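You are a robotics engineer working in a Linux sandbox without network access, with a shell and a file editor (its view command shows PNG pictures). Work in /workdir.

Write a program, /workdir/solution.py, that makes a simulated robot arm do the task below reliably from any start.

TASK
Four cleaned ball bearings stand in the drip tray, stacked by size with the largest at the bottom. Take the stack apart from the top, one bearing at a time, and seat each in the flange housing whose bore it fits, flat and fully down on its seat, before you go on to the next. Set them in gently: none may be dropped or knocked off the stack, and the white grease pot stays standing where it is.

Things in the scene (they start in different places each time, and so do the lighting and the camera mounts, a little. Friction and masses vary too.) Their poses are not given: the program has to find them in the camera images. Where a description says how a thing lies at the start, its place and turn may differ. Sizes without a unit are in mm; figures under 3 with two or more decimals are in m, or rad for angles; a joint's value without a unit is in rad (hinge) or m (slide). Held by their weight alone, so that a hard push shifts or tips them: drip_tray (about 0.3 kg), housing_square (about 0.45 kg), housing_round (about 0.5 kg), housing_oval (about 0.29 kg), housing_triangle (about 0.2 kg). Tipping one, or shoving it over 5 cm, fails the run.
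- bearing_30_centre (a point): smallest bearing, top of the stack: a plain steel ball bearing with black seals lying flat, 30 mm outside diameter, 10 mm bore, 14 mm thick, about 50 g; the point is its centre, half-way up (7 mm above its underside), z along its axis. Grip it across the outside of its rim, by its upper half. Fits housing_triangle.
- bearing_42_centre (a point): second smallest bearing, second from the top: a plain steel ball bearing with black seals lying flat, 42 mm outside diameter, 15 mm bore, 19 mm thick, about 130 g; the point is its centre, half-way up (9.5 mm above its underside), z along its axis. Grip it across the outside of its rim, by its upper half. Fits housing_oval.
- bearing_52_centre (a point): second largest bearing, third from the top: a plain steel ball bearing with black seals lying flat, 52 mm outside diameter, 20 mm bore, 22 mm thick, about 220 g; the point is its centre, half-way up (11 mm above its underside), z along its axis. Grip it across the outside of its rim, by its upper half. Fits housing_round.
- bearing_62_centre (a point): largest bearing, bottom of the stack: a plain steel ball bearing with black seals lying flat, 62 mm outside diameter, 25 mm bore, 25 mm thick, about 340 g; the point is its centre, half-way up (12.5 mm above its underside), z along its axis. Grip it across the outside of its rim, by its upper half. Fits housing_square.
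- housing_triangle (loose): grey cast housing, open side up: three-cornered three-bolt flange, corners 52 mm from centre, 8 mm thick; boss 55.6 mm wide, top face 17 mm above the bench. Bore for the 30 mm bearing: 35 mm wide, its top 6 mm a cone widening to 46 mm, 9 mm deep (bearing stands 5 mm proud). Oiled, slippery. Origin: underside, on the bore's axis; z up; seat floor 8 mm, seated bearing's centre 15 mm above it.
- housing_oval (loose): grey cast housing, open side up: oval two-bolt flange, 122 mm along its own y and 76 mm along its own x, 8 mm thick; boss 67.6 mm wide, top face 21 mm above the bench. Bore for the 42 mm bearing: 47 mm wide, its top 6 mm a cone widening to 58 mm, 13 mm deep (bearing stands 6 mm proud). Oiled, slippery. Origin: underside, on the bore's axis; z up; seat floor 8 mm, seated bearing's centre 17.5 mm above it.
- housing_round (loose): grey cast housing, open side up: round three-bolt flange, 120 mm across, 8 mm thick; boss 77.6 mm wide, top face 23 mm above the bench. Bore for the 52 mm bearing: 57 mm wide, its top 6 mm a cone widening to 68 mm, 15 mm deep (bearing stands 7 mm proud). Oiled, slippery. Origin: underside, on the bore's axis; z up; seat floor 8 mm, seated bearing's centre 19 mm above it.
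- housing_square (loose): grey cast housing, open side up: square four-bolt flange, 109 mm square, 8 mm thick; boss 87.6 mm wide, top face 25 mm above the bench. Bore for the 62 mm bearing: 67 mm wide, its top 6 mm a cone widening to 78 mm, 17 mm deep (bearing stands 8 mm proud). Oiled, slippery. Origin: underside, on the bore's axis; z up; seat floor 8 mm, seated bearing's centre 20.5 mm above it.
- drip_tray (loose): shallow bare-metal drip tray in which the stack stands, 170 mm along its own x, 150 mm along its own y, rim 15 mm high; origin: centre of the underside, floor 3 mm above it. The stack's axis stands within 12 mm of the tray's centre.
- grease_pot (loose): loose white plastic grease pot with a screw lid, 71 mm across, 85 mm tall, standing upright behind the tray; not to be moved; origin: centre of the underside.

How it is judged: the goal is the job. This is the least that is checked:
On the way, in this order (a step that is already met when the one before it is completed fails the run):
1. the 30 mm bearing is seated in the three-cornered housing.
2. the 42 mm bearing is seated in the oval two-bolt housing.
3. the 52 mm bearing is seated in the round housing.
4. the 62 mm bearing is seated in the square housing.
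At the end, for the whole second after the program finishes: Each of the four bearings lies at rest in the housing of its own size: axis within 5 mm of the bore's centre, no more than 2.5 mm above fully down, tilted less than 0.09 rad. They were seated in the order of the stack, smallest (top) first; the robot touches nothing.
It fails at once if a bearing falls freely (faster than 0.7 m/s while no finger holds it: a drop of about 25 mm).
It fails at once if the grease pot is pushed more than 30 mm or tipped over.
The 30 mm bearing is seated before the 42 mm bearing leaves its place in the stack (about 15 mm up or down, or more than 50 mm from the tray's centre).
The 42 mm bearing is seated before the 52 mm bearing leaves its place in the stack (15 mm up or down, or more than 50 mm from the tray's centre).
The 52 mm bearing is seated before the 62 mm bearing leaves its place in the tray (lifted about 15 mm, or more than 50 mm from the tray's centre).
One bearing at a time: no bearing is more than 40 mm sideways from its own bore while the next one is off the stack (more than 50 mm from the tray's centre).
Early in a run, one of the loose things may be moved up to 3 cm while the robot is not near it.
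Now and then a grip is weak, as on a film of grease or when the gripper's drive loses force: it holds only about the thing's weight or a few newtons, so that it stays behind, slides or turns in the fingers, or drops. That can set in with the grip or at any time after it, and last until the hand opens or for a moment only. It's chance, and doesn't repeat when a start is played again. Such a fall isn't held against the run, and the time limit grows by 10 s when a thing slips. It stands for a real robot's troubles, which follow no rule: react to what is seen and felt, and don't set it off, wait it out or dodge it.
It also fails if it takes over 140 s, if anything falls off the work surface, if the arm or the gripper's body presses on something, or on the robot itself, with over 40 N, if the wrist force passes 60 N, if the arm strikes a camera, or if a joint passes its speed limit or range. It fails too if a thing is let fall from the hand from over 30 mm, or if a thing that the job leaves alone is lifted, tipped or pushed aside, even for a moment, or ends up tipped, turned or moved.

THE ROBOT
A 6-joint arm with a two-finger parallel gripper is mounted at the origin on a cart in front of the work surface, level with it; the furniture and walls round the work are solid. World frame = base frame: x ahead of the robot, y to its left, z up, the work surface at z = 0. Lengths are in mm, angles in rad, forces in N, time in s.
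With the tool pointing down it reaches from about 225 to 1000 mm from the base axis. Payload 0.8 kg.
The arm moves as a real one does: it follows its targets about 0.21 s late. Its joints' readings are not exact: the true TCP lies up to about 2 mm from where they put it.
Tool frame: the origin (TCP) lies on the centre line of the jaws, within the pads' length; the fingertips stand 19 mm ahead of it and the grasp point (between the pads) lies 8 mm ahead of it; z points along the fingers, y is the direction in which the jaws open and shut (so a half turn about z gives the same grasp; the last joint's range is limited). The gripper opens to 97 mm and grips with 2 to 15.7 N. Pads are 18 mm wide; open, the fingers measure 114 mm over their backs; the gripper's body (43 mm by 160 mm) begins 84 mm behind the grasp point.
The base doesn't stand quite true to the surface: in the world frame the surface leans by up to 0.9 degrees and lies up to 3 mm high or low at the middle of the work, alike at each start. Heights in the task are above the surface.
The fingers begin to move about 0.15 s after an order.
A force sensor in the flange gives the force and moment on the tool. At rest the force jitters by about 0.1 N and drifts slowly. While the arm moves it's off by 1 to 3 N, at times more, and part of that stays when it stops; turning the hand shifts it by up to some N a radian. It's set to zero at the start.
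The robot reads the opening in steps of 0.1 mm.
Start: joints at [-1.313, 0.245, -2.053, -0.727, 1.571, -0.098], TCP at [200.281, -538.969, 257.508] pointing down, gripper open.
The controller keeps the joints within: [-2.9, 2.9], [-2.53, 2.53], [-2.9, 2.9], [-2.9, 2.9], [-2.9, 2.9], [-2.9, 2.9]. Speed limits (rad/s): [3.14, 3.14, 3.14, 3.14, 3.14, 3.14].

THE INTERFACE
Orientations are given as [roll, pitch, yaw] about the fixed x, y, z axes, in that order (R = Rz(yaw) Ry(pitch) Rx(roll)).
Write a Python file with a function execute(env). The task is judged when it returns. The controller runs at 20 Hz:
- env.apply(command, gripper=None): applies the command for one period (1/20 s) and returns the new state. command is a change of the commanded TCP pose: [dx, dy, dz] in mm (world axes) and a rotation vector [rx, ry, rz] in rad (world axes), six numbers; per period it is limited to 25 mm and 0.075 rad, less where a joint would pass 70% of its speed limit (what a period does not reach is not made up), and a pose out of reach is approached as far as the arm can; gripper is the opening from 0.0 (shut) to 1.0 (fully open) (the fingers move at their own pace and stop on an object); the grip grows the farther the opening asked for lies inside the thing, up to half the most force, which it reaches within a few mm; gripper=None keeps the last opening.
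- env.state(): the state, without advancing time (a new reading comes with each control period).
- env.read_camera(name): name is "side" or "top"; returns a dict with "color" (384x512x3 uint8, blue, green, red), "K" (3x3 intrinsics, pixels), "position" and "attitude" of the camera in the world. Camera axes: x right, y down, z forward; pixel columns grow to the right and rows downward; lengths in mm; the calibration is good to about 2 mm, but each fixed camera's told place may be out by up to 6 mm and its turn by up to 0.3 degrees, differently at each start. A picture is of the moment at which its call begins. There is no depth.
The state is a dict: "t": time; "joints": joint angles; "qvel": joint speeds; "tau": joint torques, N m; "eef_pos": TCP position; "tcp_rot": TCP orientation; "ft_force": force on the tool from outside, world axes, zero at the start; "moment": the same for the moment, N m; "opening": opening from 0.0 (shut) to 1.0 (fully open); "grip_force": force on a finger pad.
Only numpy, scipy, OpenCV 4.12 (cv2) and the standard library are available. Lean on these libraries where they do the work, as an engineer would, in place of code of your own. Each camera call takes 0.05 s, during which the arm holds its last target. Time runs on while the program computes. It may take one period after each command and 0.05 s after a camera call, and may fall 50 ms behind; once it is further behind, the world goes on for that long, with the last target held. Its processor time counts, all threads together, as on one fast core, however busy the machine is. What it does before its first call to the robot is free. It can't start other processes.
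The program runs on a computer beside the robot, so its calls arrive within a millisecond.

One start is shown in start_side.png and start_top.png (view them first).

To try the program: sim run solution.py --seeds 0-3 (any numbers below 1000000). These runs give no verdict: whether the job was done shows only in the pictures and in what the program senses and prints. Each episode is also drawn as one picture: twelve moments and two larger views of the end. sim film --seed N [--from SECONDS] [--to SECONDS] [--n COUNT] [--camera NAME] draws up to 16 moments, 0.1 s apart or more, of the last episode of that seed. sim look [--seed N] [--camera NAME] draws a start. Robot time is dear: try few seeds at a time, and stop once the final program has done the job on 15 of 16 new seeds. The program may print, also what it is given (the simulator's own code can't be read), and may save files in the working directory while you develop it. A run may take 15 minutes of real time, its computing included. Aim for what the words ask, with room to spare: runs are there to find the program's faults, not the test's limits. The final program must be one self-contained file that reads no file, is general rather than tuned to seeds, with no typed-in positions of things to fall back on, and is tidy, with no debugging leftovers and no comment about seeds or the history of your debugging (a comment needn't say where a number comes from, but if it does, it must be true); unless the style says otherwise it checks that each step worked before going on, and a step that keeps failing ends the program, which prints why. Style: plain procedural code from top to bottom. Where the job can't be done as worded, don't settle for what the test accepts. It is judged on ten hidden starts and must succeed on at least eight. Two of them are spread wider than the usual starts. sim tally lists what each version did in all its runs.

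View /workdir/start_side.png

View /workdir/start_top.png

```bash
cd /workdir; ls -la; sim --help; nproc; python3 -c "import scipy,numpy,cv2;print(scipy.__version__,numpy.__version__,cv2.__version__)"
```

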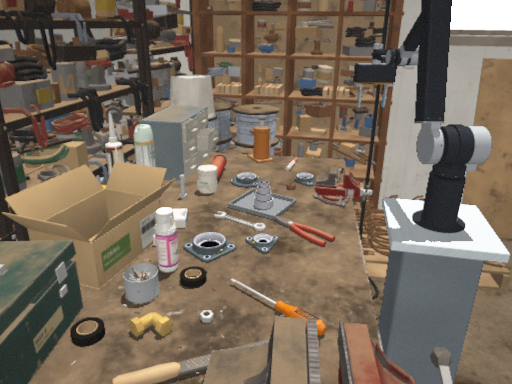

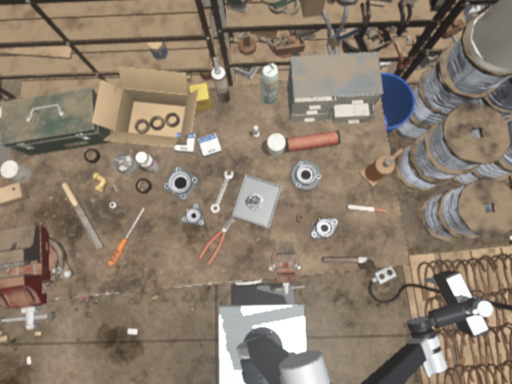

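```text
total 616
drwxr-xr-x  3 agent agent   4096 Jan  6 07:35 .
drwxr-xr-x 23 root  root    4096 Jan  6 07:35 ..
drwxr-xr-x  2 agent agent   4096 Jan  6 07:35 pics
-rw-r--r--  1 agent agent 334758 Jan  1  1970 start_side.png
-rw-r--r--  1 agent agent 278538 Jan  1  1970 start_top.png
usage: sim [-h] {run,look,film,tally} ...

positional arguments:
  {run,look,film,tally}

options:
  -h, --help            show this help message and exit
4
1.16.1 2.3.5 4.12.0
```

```bash
cd /workdir; sim run --help; sim look --help; sim film --help; sim tally --help; ls pics
cat > grab.py <<'E'
import numpy as np, cv2, pickle, time, os
def execute(env):
    s=env.state(); print(s)
    d={}
    for n in ('top','side'):
        c=env.read_camera(n); d[n]=c
        print(n,{k:v for k,v in c.items() if k!='color'})
    d['top2']=env.read_camera('top')
    d['s']=s
    pickle.dump(d,open('data_%d.pkl'%int(time.time()*1000),'wb'))
E
sim run grab.py --seeds 0; ls . pics
```

```text
usage: sim run [-h] [--seeds SEEDS] [--film] program

positional arguments:
  program

options:
  -h, --help     show this help message and exit
  --seeds SEEDS
  --film
usage: sim look [-h] [--seed SEED] [--camera CAMERA]

options:
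  -h, --help       show this help message and exit
  --seed SEED
  --camera CAMERA
usage: sim film [-h] [--seed SEED] [--from START] [--to STOP] [--n N]
                [--camera CAMERA]

options:
  -h, --help       show this help message and exit
  --seed SEED
  --from START
  --to STOP
  --n N
  --camera CAMERA
usage: sim tally [-h] [program]

positional arguments:
  program

options:
  -h, --help  show this help message and exit
seed 0: ran (1.45 s)
  peaks (forces smoothed over 0.04 s; joint_speed as a share of its limit): {'wrist_N': 0.02, 'joint_speed': 0.0}
  printed:
    {'t': 0.0, 'joints': array([-1.31340805,  0.24578921, -2.05319789, -0.72615633,  1.5707939 ,
           -0.09841006]), 'qvel': array([ 4.43505297e-04, -1.97953696e-04, -7.48744133e-04,  3.06472743e-04,
           -5.98445245e-04,  1.64420208e-05]), 'tau': array([ 6.25572559e-02, -1.35183929e+01,  1.01145523e+01, -1.50218250e+00,
            3.33768955e-03,  2.99386573e-03]), 'eef_pos': array([ 200.15804365, -538.52615682,  256.74579136]), 'tcp_rot': array([-3.14139518e+00,  2.02483493e-03, -1.21499779e+00]), 'ft_force': array([0., 0., 0.]), 'moment': array([-8.50271696e-05, -1.19635944e-03,  7.23690267e-04]), 'grip_force': 0.0, 'opening': 0.9995443247721624}
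    top {'K': array([[349.29969095,   0.        , 256.60018701],
           [  0.        , 349.29969095, 188.05385396],
           [  0.        ,   0.        ,   1.        ]]), 'position': array([ 368.41572054,    5.28589367, 1372.59417386]), 'attitude': array([-2.98347473,  0.00470895, -1.56819855])}
    side {'K': array([[407.16187942,   0.        , 254.79631312],
           [  0.        , 407.16187942, 182.80612054],
           [  0.        ,   0.        ,   1.        ]]), 'position': array([ 306.8777095 , 1204.95730534,  549.4716106 ]), 'attitude': array([-1.9359093 ,  0.00657484, -2.94234339])}
1 run
.:
data_1799220944362.pkl
grab.py
pics
start_side.png
start_top.png

pics:
```

```bash
cd /workdir; mkdir -p data; mv data_*.pkl data/s0.pkl; sed -i 's/; print(s)//; s/        print(n,.*/        print(n,c["K"][0,0].round(1),c["position"].round(0),c["attitude"].round(3))/' grab.py
for i in 1 2 3 4 5 6 7 8 9 10 11; do sim run grab.py --seeds $i | grep -E "top|side"; mv data_*.pkl data/s$i.pkl; done; sim look --seed 1; ls pics
cat > v.py <<'E'
import pickle,cv2,numpy as np
T=[];S=[]
for i in range(12):
    d=pickle.load(open(f'data/s{i}.pkl','rb'))
    T.append(d['top']['color']);S.append(d['side']['color'])
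    print(np.std(d['top']['color'].astype(float)-d['top2']['color']))
cv2.imwrite('pics/T.png',np.vstack([np.hstack(T[i*3:i*3+3]) for i in range(4)]))
cv2.imwrite('pics/S.png',np.vstack([np.hstack(S[i*3:i*3+3]) for i in range(4)]))
cv2.imwrite('pics/z.png',np.vstack([cv2.resize(T[0][130:260,150:360],None,fx=6,fy=6,interpolation=cv2.INTER_CUBIC),cv2.resize(S[0][160:270,150:360],None,fx=6,fy=6,interpolation=cv2.INTER_CUBIC)]))
E
python3 v.py
```

View /workdir/pics/T.png

View /workdir/pics/S.png

View /workdir/pics/z.png

```text
    top 349.3 [ 368.   -5. 1368.] [-3.008e+00  3.000e-03 -1.590e+00]
    side 407.2 [ 325. 1210.  573.] [-1.956e+00  1.000e-03 -2.959e+00]
    top 349.3 [ 355.  -13. 1397.] [-2.988  0.014 -1.6  ]
    side 407.2 [ 330. 1205.  568.] [-1.95   0.017 -2.942]
    top 349.3 [ 370.  -13. 1392.] [-3.001  0.011 -1.583]
    side 407.2 [ 307. 1202.  564.] [-1.955 -0.032 -2.914]
    top 349.3 [ 370.   -7. 1365.] [-2.982  0.003 -1.603]
    side 407.2 [ 314. 1211.  573.] [-1.942 -0.032 -2.919]
    top 349.3 [ 345.   -7. 1395.] [-2.976  0.006 -1.59 ]
    side 407.2 [ 335. 1200.  558.] [-1.955  0.014 -2.961]
    top 349.3 [ 353.  -26. 1396.] [-2.991  0.008 -1.547]
    side 407.2 [ 310. 1200.  574.] [-1.965 -0.006 -2.933]
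    top 349.3 [ 369.    4. 1365.] [-3.    -0.018 -1.586]
    side 407.2 [ 309. 1186.  544.] [-1.933 -0.027 -2.922]
    top 349.3 [ 3.440e+02 -1.000e+00  1.387e+03] [-2.972 -0.003 -1.599]
    side 407.2 [ 336. 1213.  566.] [-1.952  0.008 -2.948]
    top 349.3 [ 343.  -12. 1392.] [-2.973  0.019 -1.561]
    side 407.2 [ 326. 1185.  556.] [-1.96  -0.026 -2.917]
    top 349.3 [ 358.  -11. 1398.] [-2.99  -0.003 -1.6  ]
    side 407.2 [ 321. 1225.  549.] [-1.935 -0.036 -2.938]
    top 349.3 [ 346.   -8. 1366.] [-2.966  0.006 -1.561]
    side 407.2 [ 312. 1202.  554.] [-1.936 -0.021 -2.92 ]
picture: /workdir/pics/look_1.png
look_1.png
0.634827416807312
0.6443687709378492
0.6350990662847678
0.6365532642650867
0.6414343060309701
0.6512994281046889
0.6574443055958031
0.6696822873632068
0.6421763296790081
0.6412676418189641
0.6244775729431652
0.6408750068064163
```

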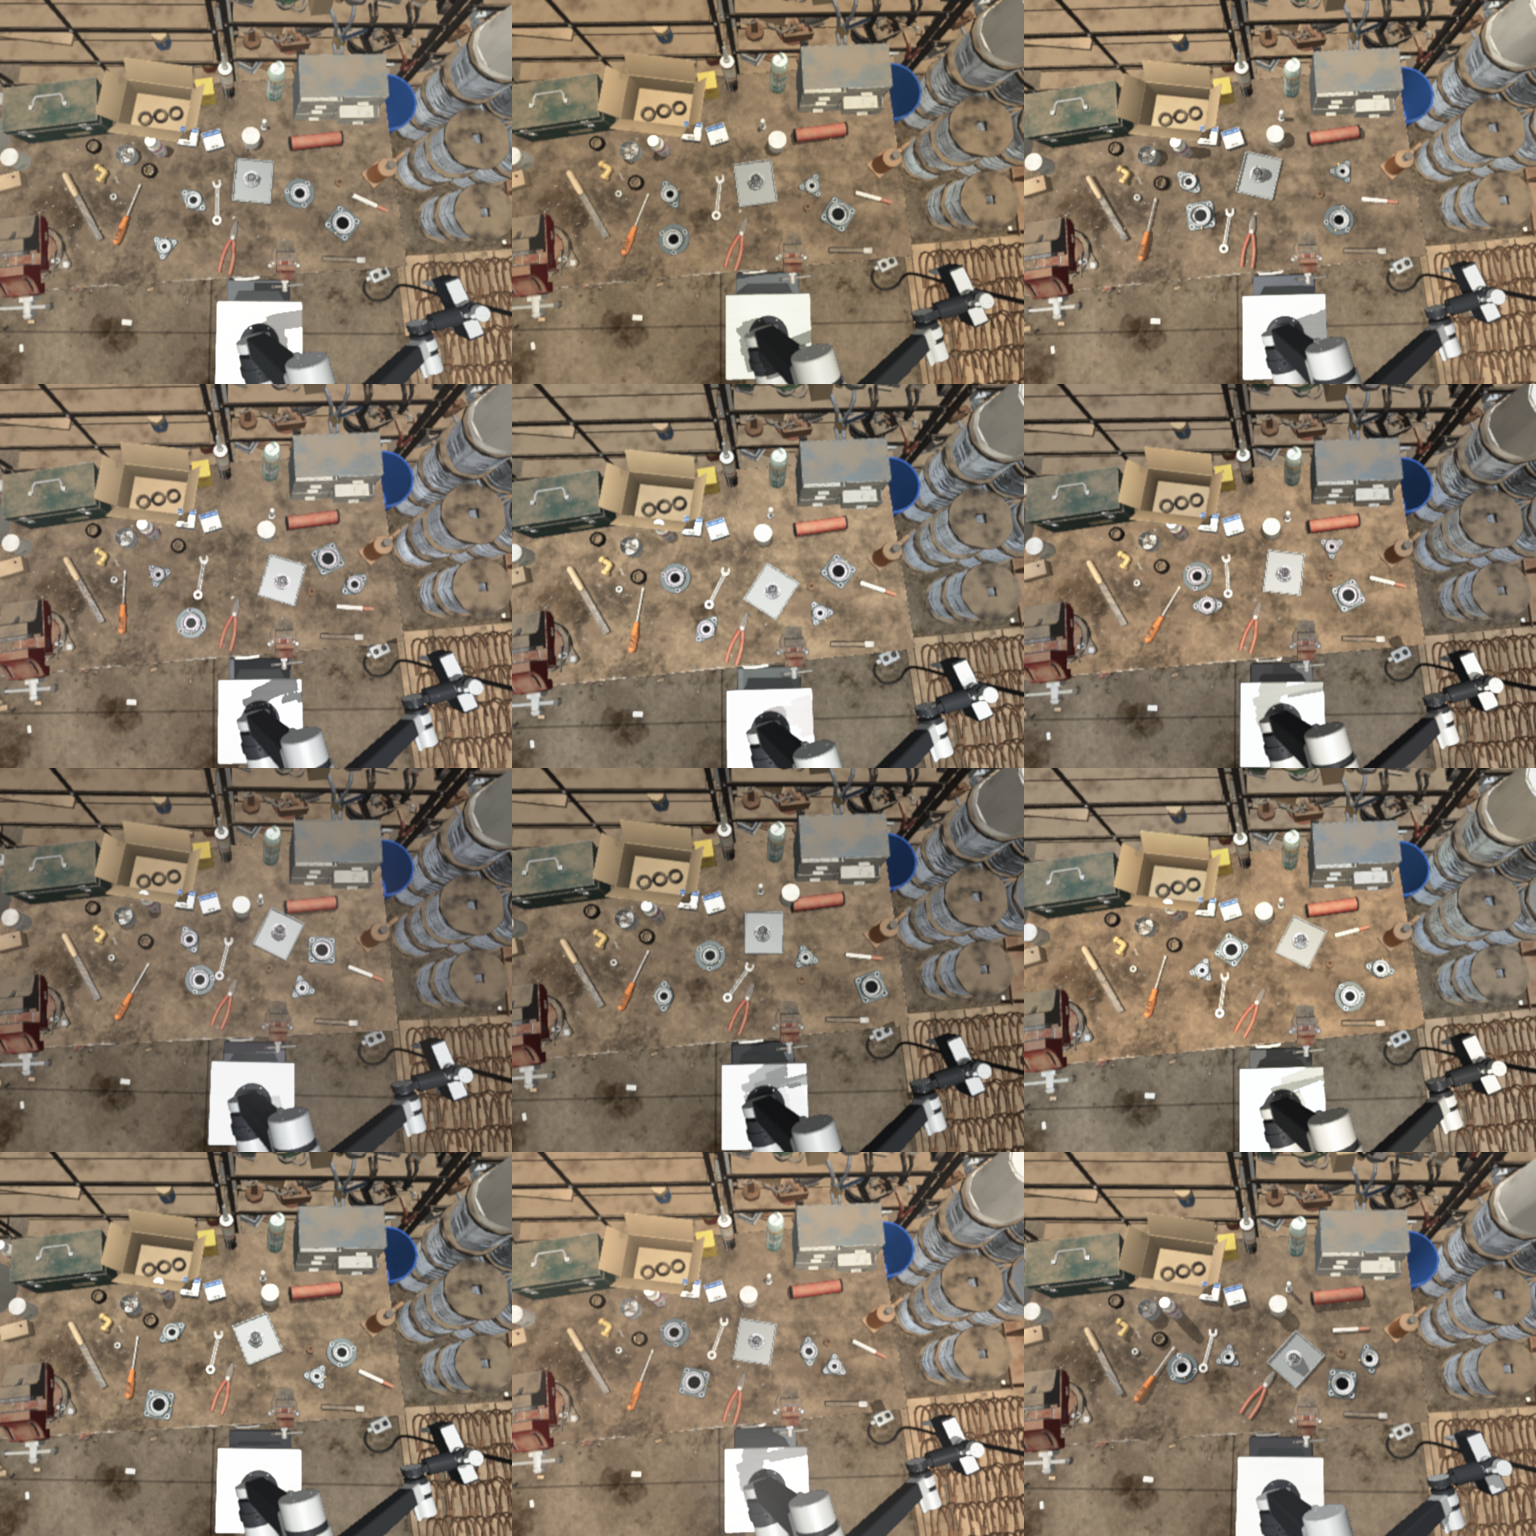

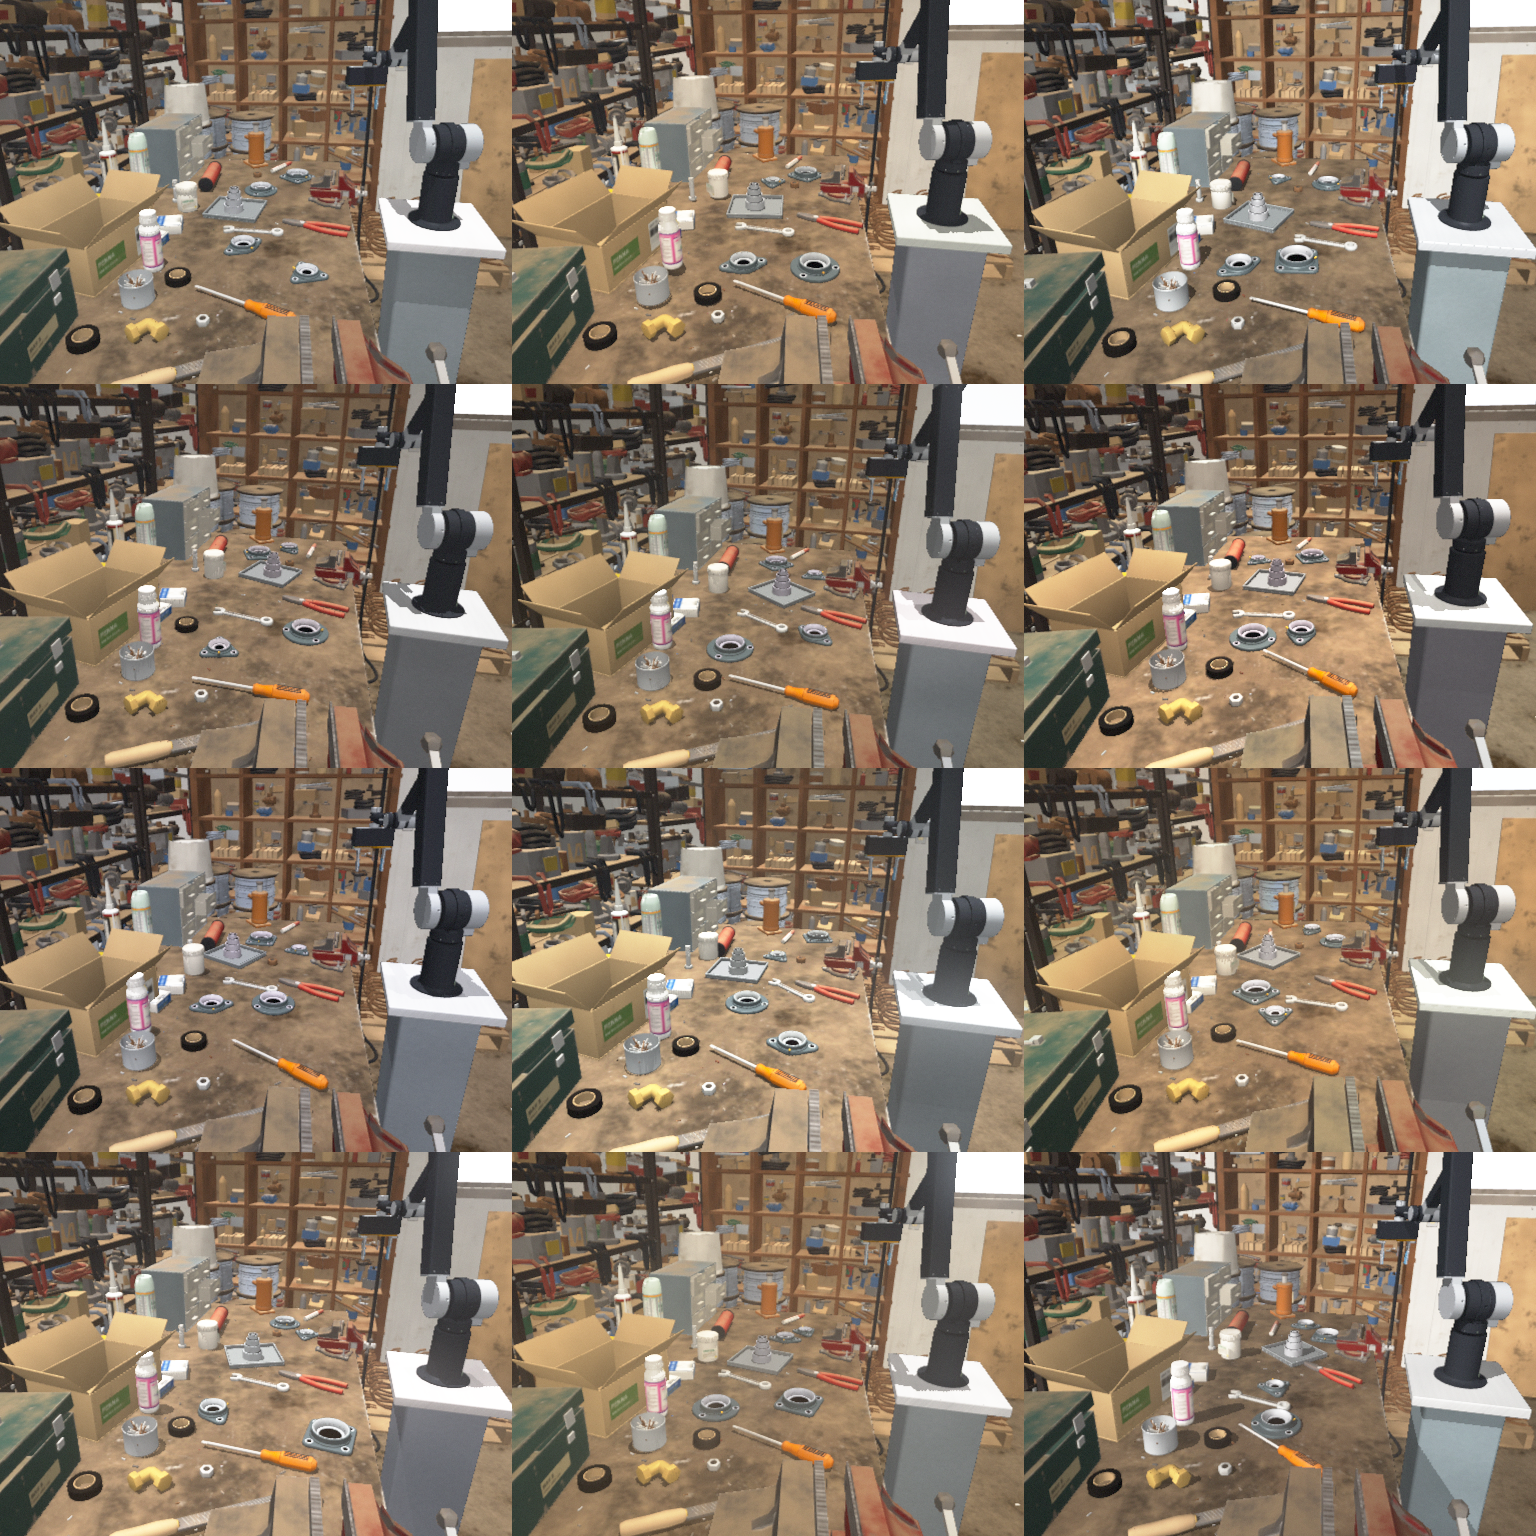

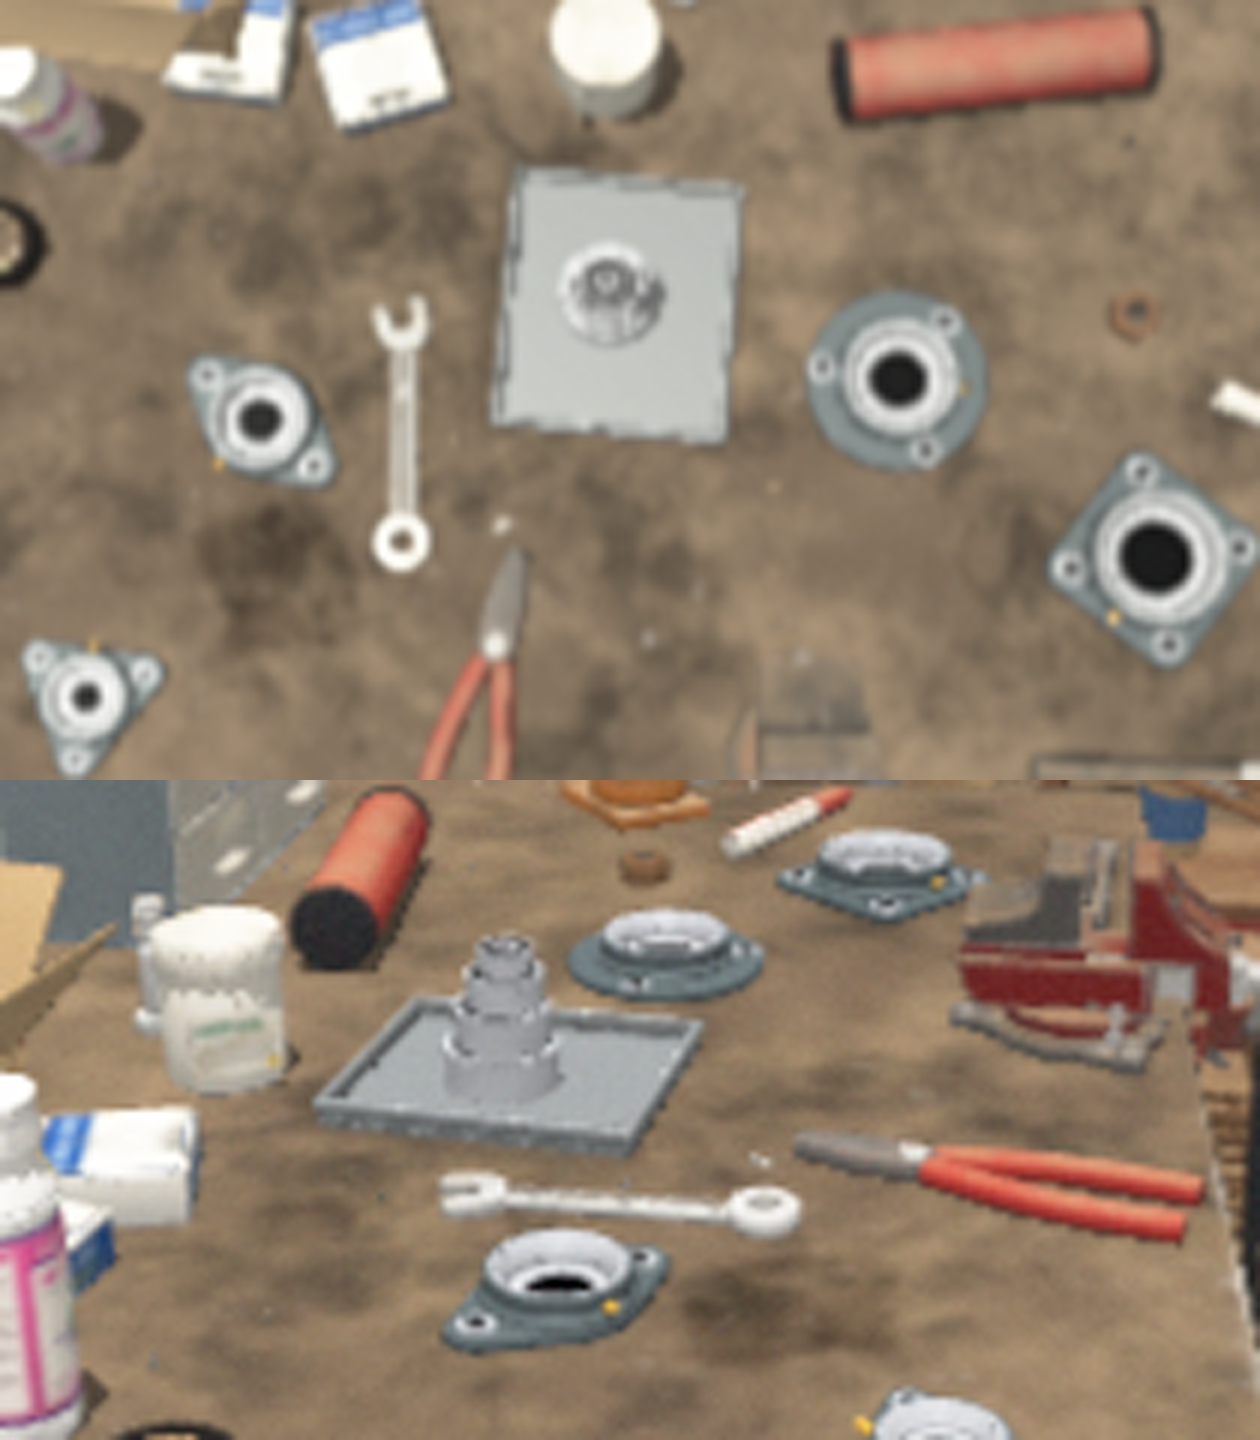

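```bash
cd /workdir; cat > ex1.py <<'E'
import numpy as np, cv2, pickle, time
from scipy.spatial.transform import Rotation as Rot
def execute(env):
    s=env.state(); log=[]; shots=[]
    P=[s['eef_pos'].copy(), Rot.from_euler('xyz',s['tcp_rot'])]
    def step(c,g=None):
        s=env.apply(c,g); log.append(dict(s,cmd=P[0].copy())); return s
    def move(p,R,v=350):
        p=np.array(p,float); d=p-P[0]; r=(R*P[1].inv()).as_rotvec()
        n=int(max(np.linalg.norm(d)/v*1.5*20,np.linalg.norm(r)/0.06*1.5,6))
        u=np.linspace(0,1,n+1); u=u*u*(3-2*u)
        for k in np.diff(u):
            P[0]=P[0]+d*k; step(np.r_[d*k,r*k])
        P[1]=R
        wait(10)
        s=env.state(); print(round(s['t'],2),(s['eef_pos']-p).round(2),s['joints'].round(2),s['ft_force'].round(2))
    def wait(n,g=None):
        for i in range(n): step(np.zeros(6),g)
    def shot():
        shots.append(dict(s=env.state(),top=env.read_camera('top'),side=env.read_camera('side')))
    def down(yaw,tilt=0,ax='y'): return Rot.from_euler(ax,tilt)*Rot.from_euler('xyz',[np.pi,0,yaw])
    shot()
    move([450,-300,200],down(-0.5)); shot()
    move([550,0,130],down(0)); shot(); wait(25,0.0); shot()
    move([550,0,130],down(np.pi/2)); shot(); wait(25,1.0); shot()
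    move([550,0,130],down(0,-0.9)); shot(); wait(25,0.0); shot()
    pickle.dump((shots,log),open('ex1.pkl','wb'))
E
sim run ex1.py --seeds 0
cat > v.py <<'E'
import pickle,cv2,numpy as np
shots,log=pickle.load(open('ex1.pkl','rb'))
rows=[]
for s in shots[1:]:
    rows.append(np.hstack([cv2.resize(s['top']['color'][100:300,160:380],None,fx=2,fy=2,interpolation=cv2.INTER_CUBIC),cv2.resize(s['side']['color'][40:240,140:360],None,fx=2,fy=2,interpolation=cv2.INTER_CUBIC)]))
rows.append(rows[0]*0)
cv2.imwrite('pics/z.png',np.vstack([np.hstack(rows[i*2:i*2+2]) for i in range(4)]))
for l in log[30:150:2]: print(round(l['t'],2),(l['eef_pos']-l['cmd']).round(2),l['ft_force'].round(2),round(l['opening']*97,1),round(l['grip_force'],2))
E
python3 v.py
```

View /workdir/pics/z.png

```text
seed 0: stopped at 12.51 s: the arm or the gripper's body pressed on something with over 40 N (arm forearm on vice_small_c7) (12.51 s)
  peaks (forces smoothed over 0.04 s; joint_speed as a share of its limit): {'wrist_N': 0.7, 'joint_speed': 0.4}
  printed:
    2.1 [-0.56 -0.65  0.87] [-0.69  0.29 -2.19 -0.91  1.57 -0.19] [-5.71 -0.53 -0.69]
    4.05 [-0.23 -1.01  0.85] [-0.1   0.45 -2.22 -1.1   1.57 -0.1 ] [-8.75 -3.39 -0.31]
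    7.95 [ 0.38 -0.1   0.81] [-0.1   0.45 -2.22 -1.1   1.57 -1.67] [ -5.22 -13.91  -0.37]
    12.1 [-0.57 -1.16  1.65] [-0.14  0.94 -2.43 -2.7   1.68 -0.09] [-4.99 -3.82 -5.66]
seed 0 drawn, picture: /workdir/pics/film_13_0.png
1 run
Traceback (most recent call last):
  File "/workdir/v.py", line 2, in <module>
    shots,log=pickle.load(open('ex1.pkl','rb'))
                          ~~~~^^^^^^^^^^^^^^^^
FileNotFoundError: [Errno 2] No such file or directory: 'ex1.pkl'
```

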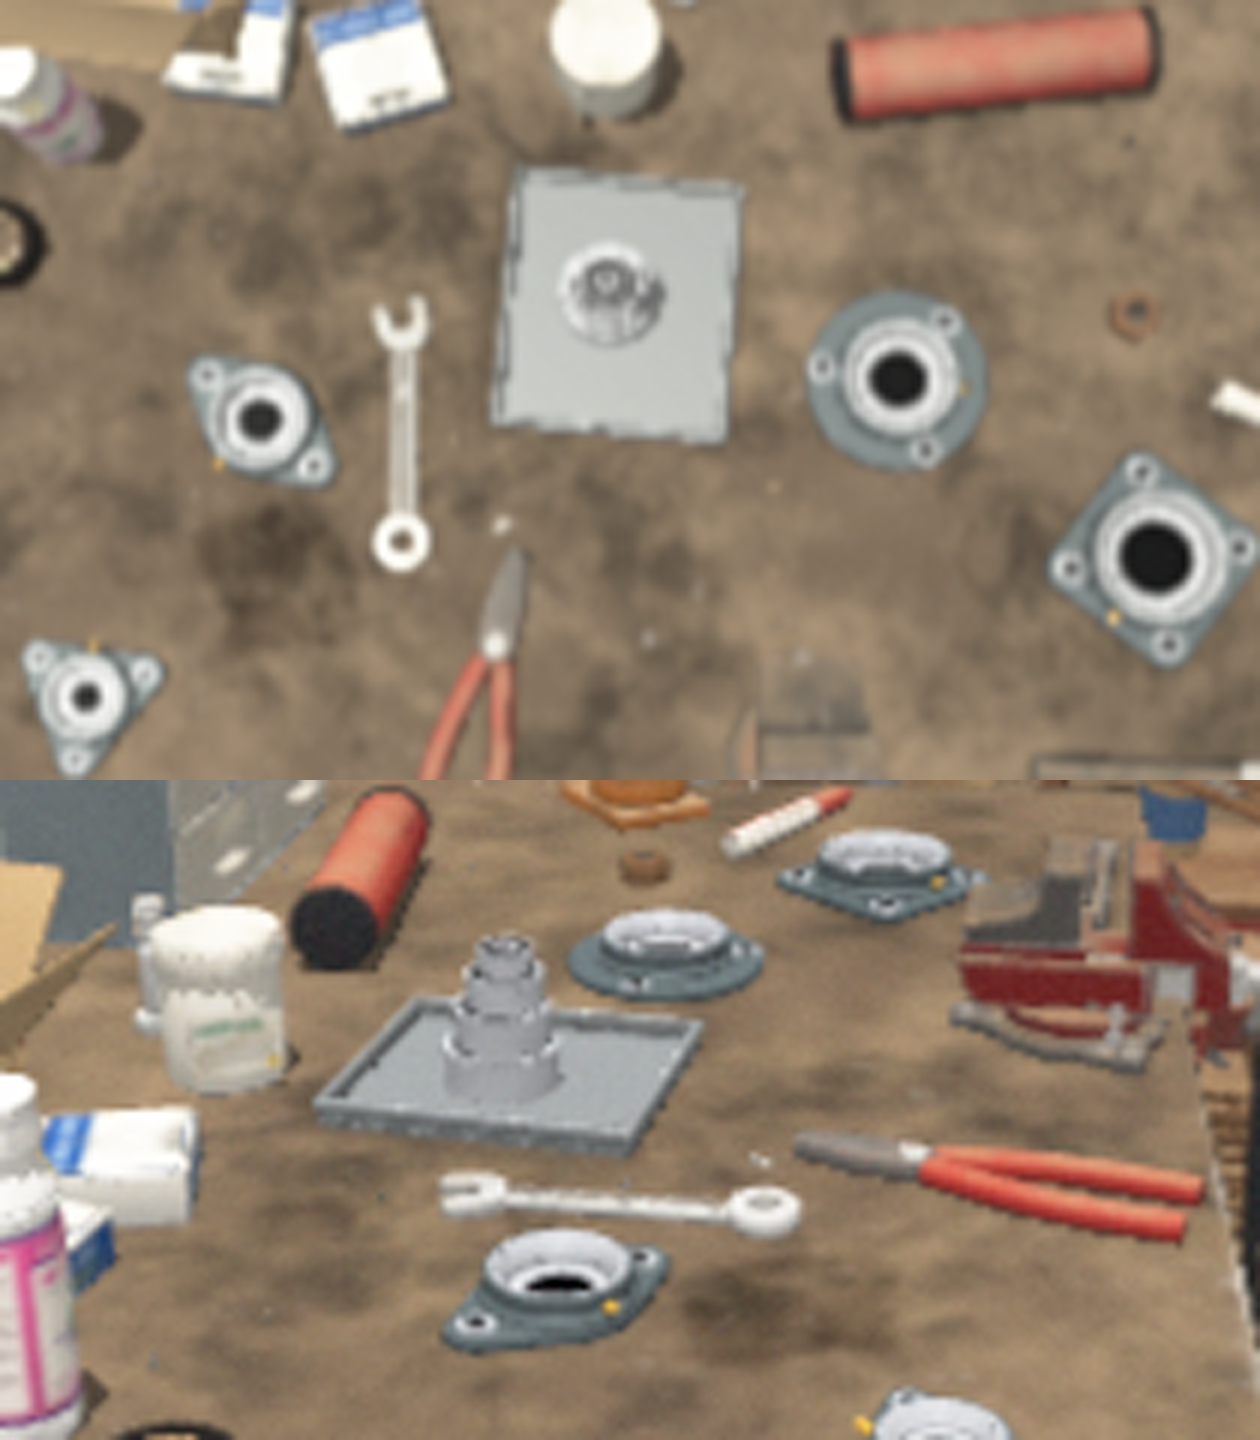

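View /workdir/pics/film_13_0.png

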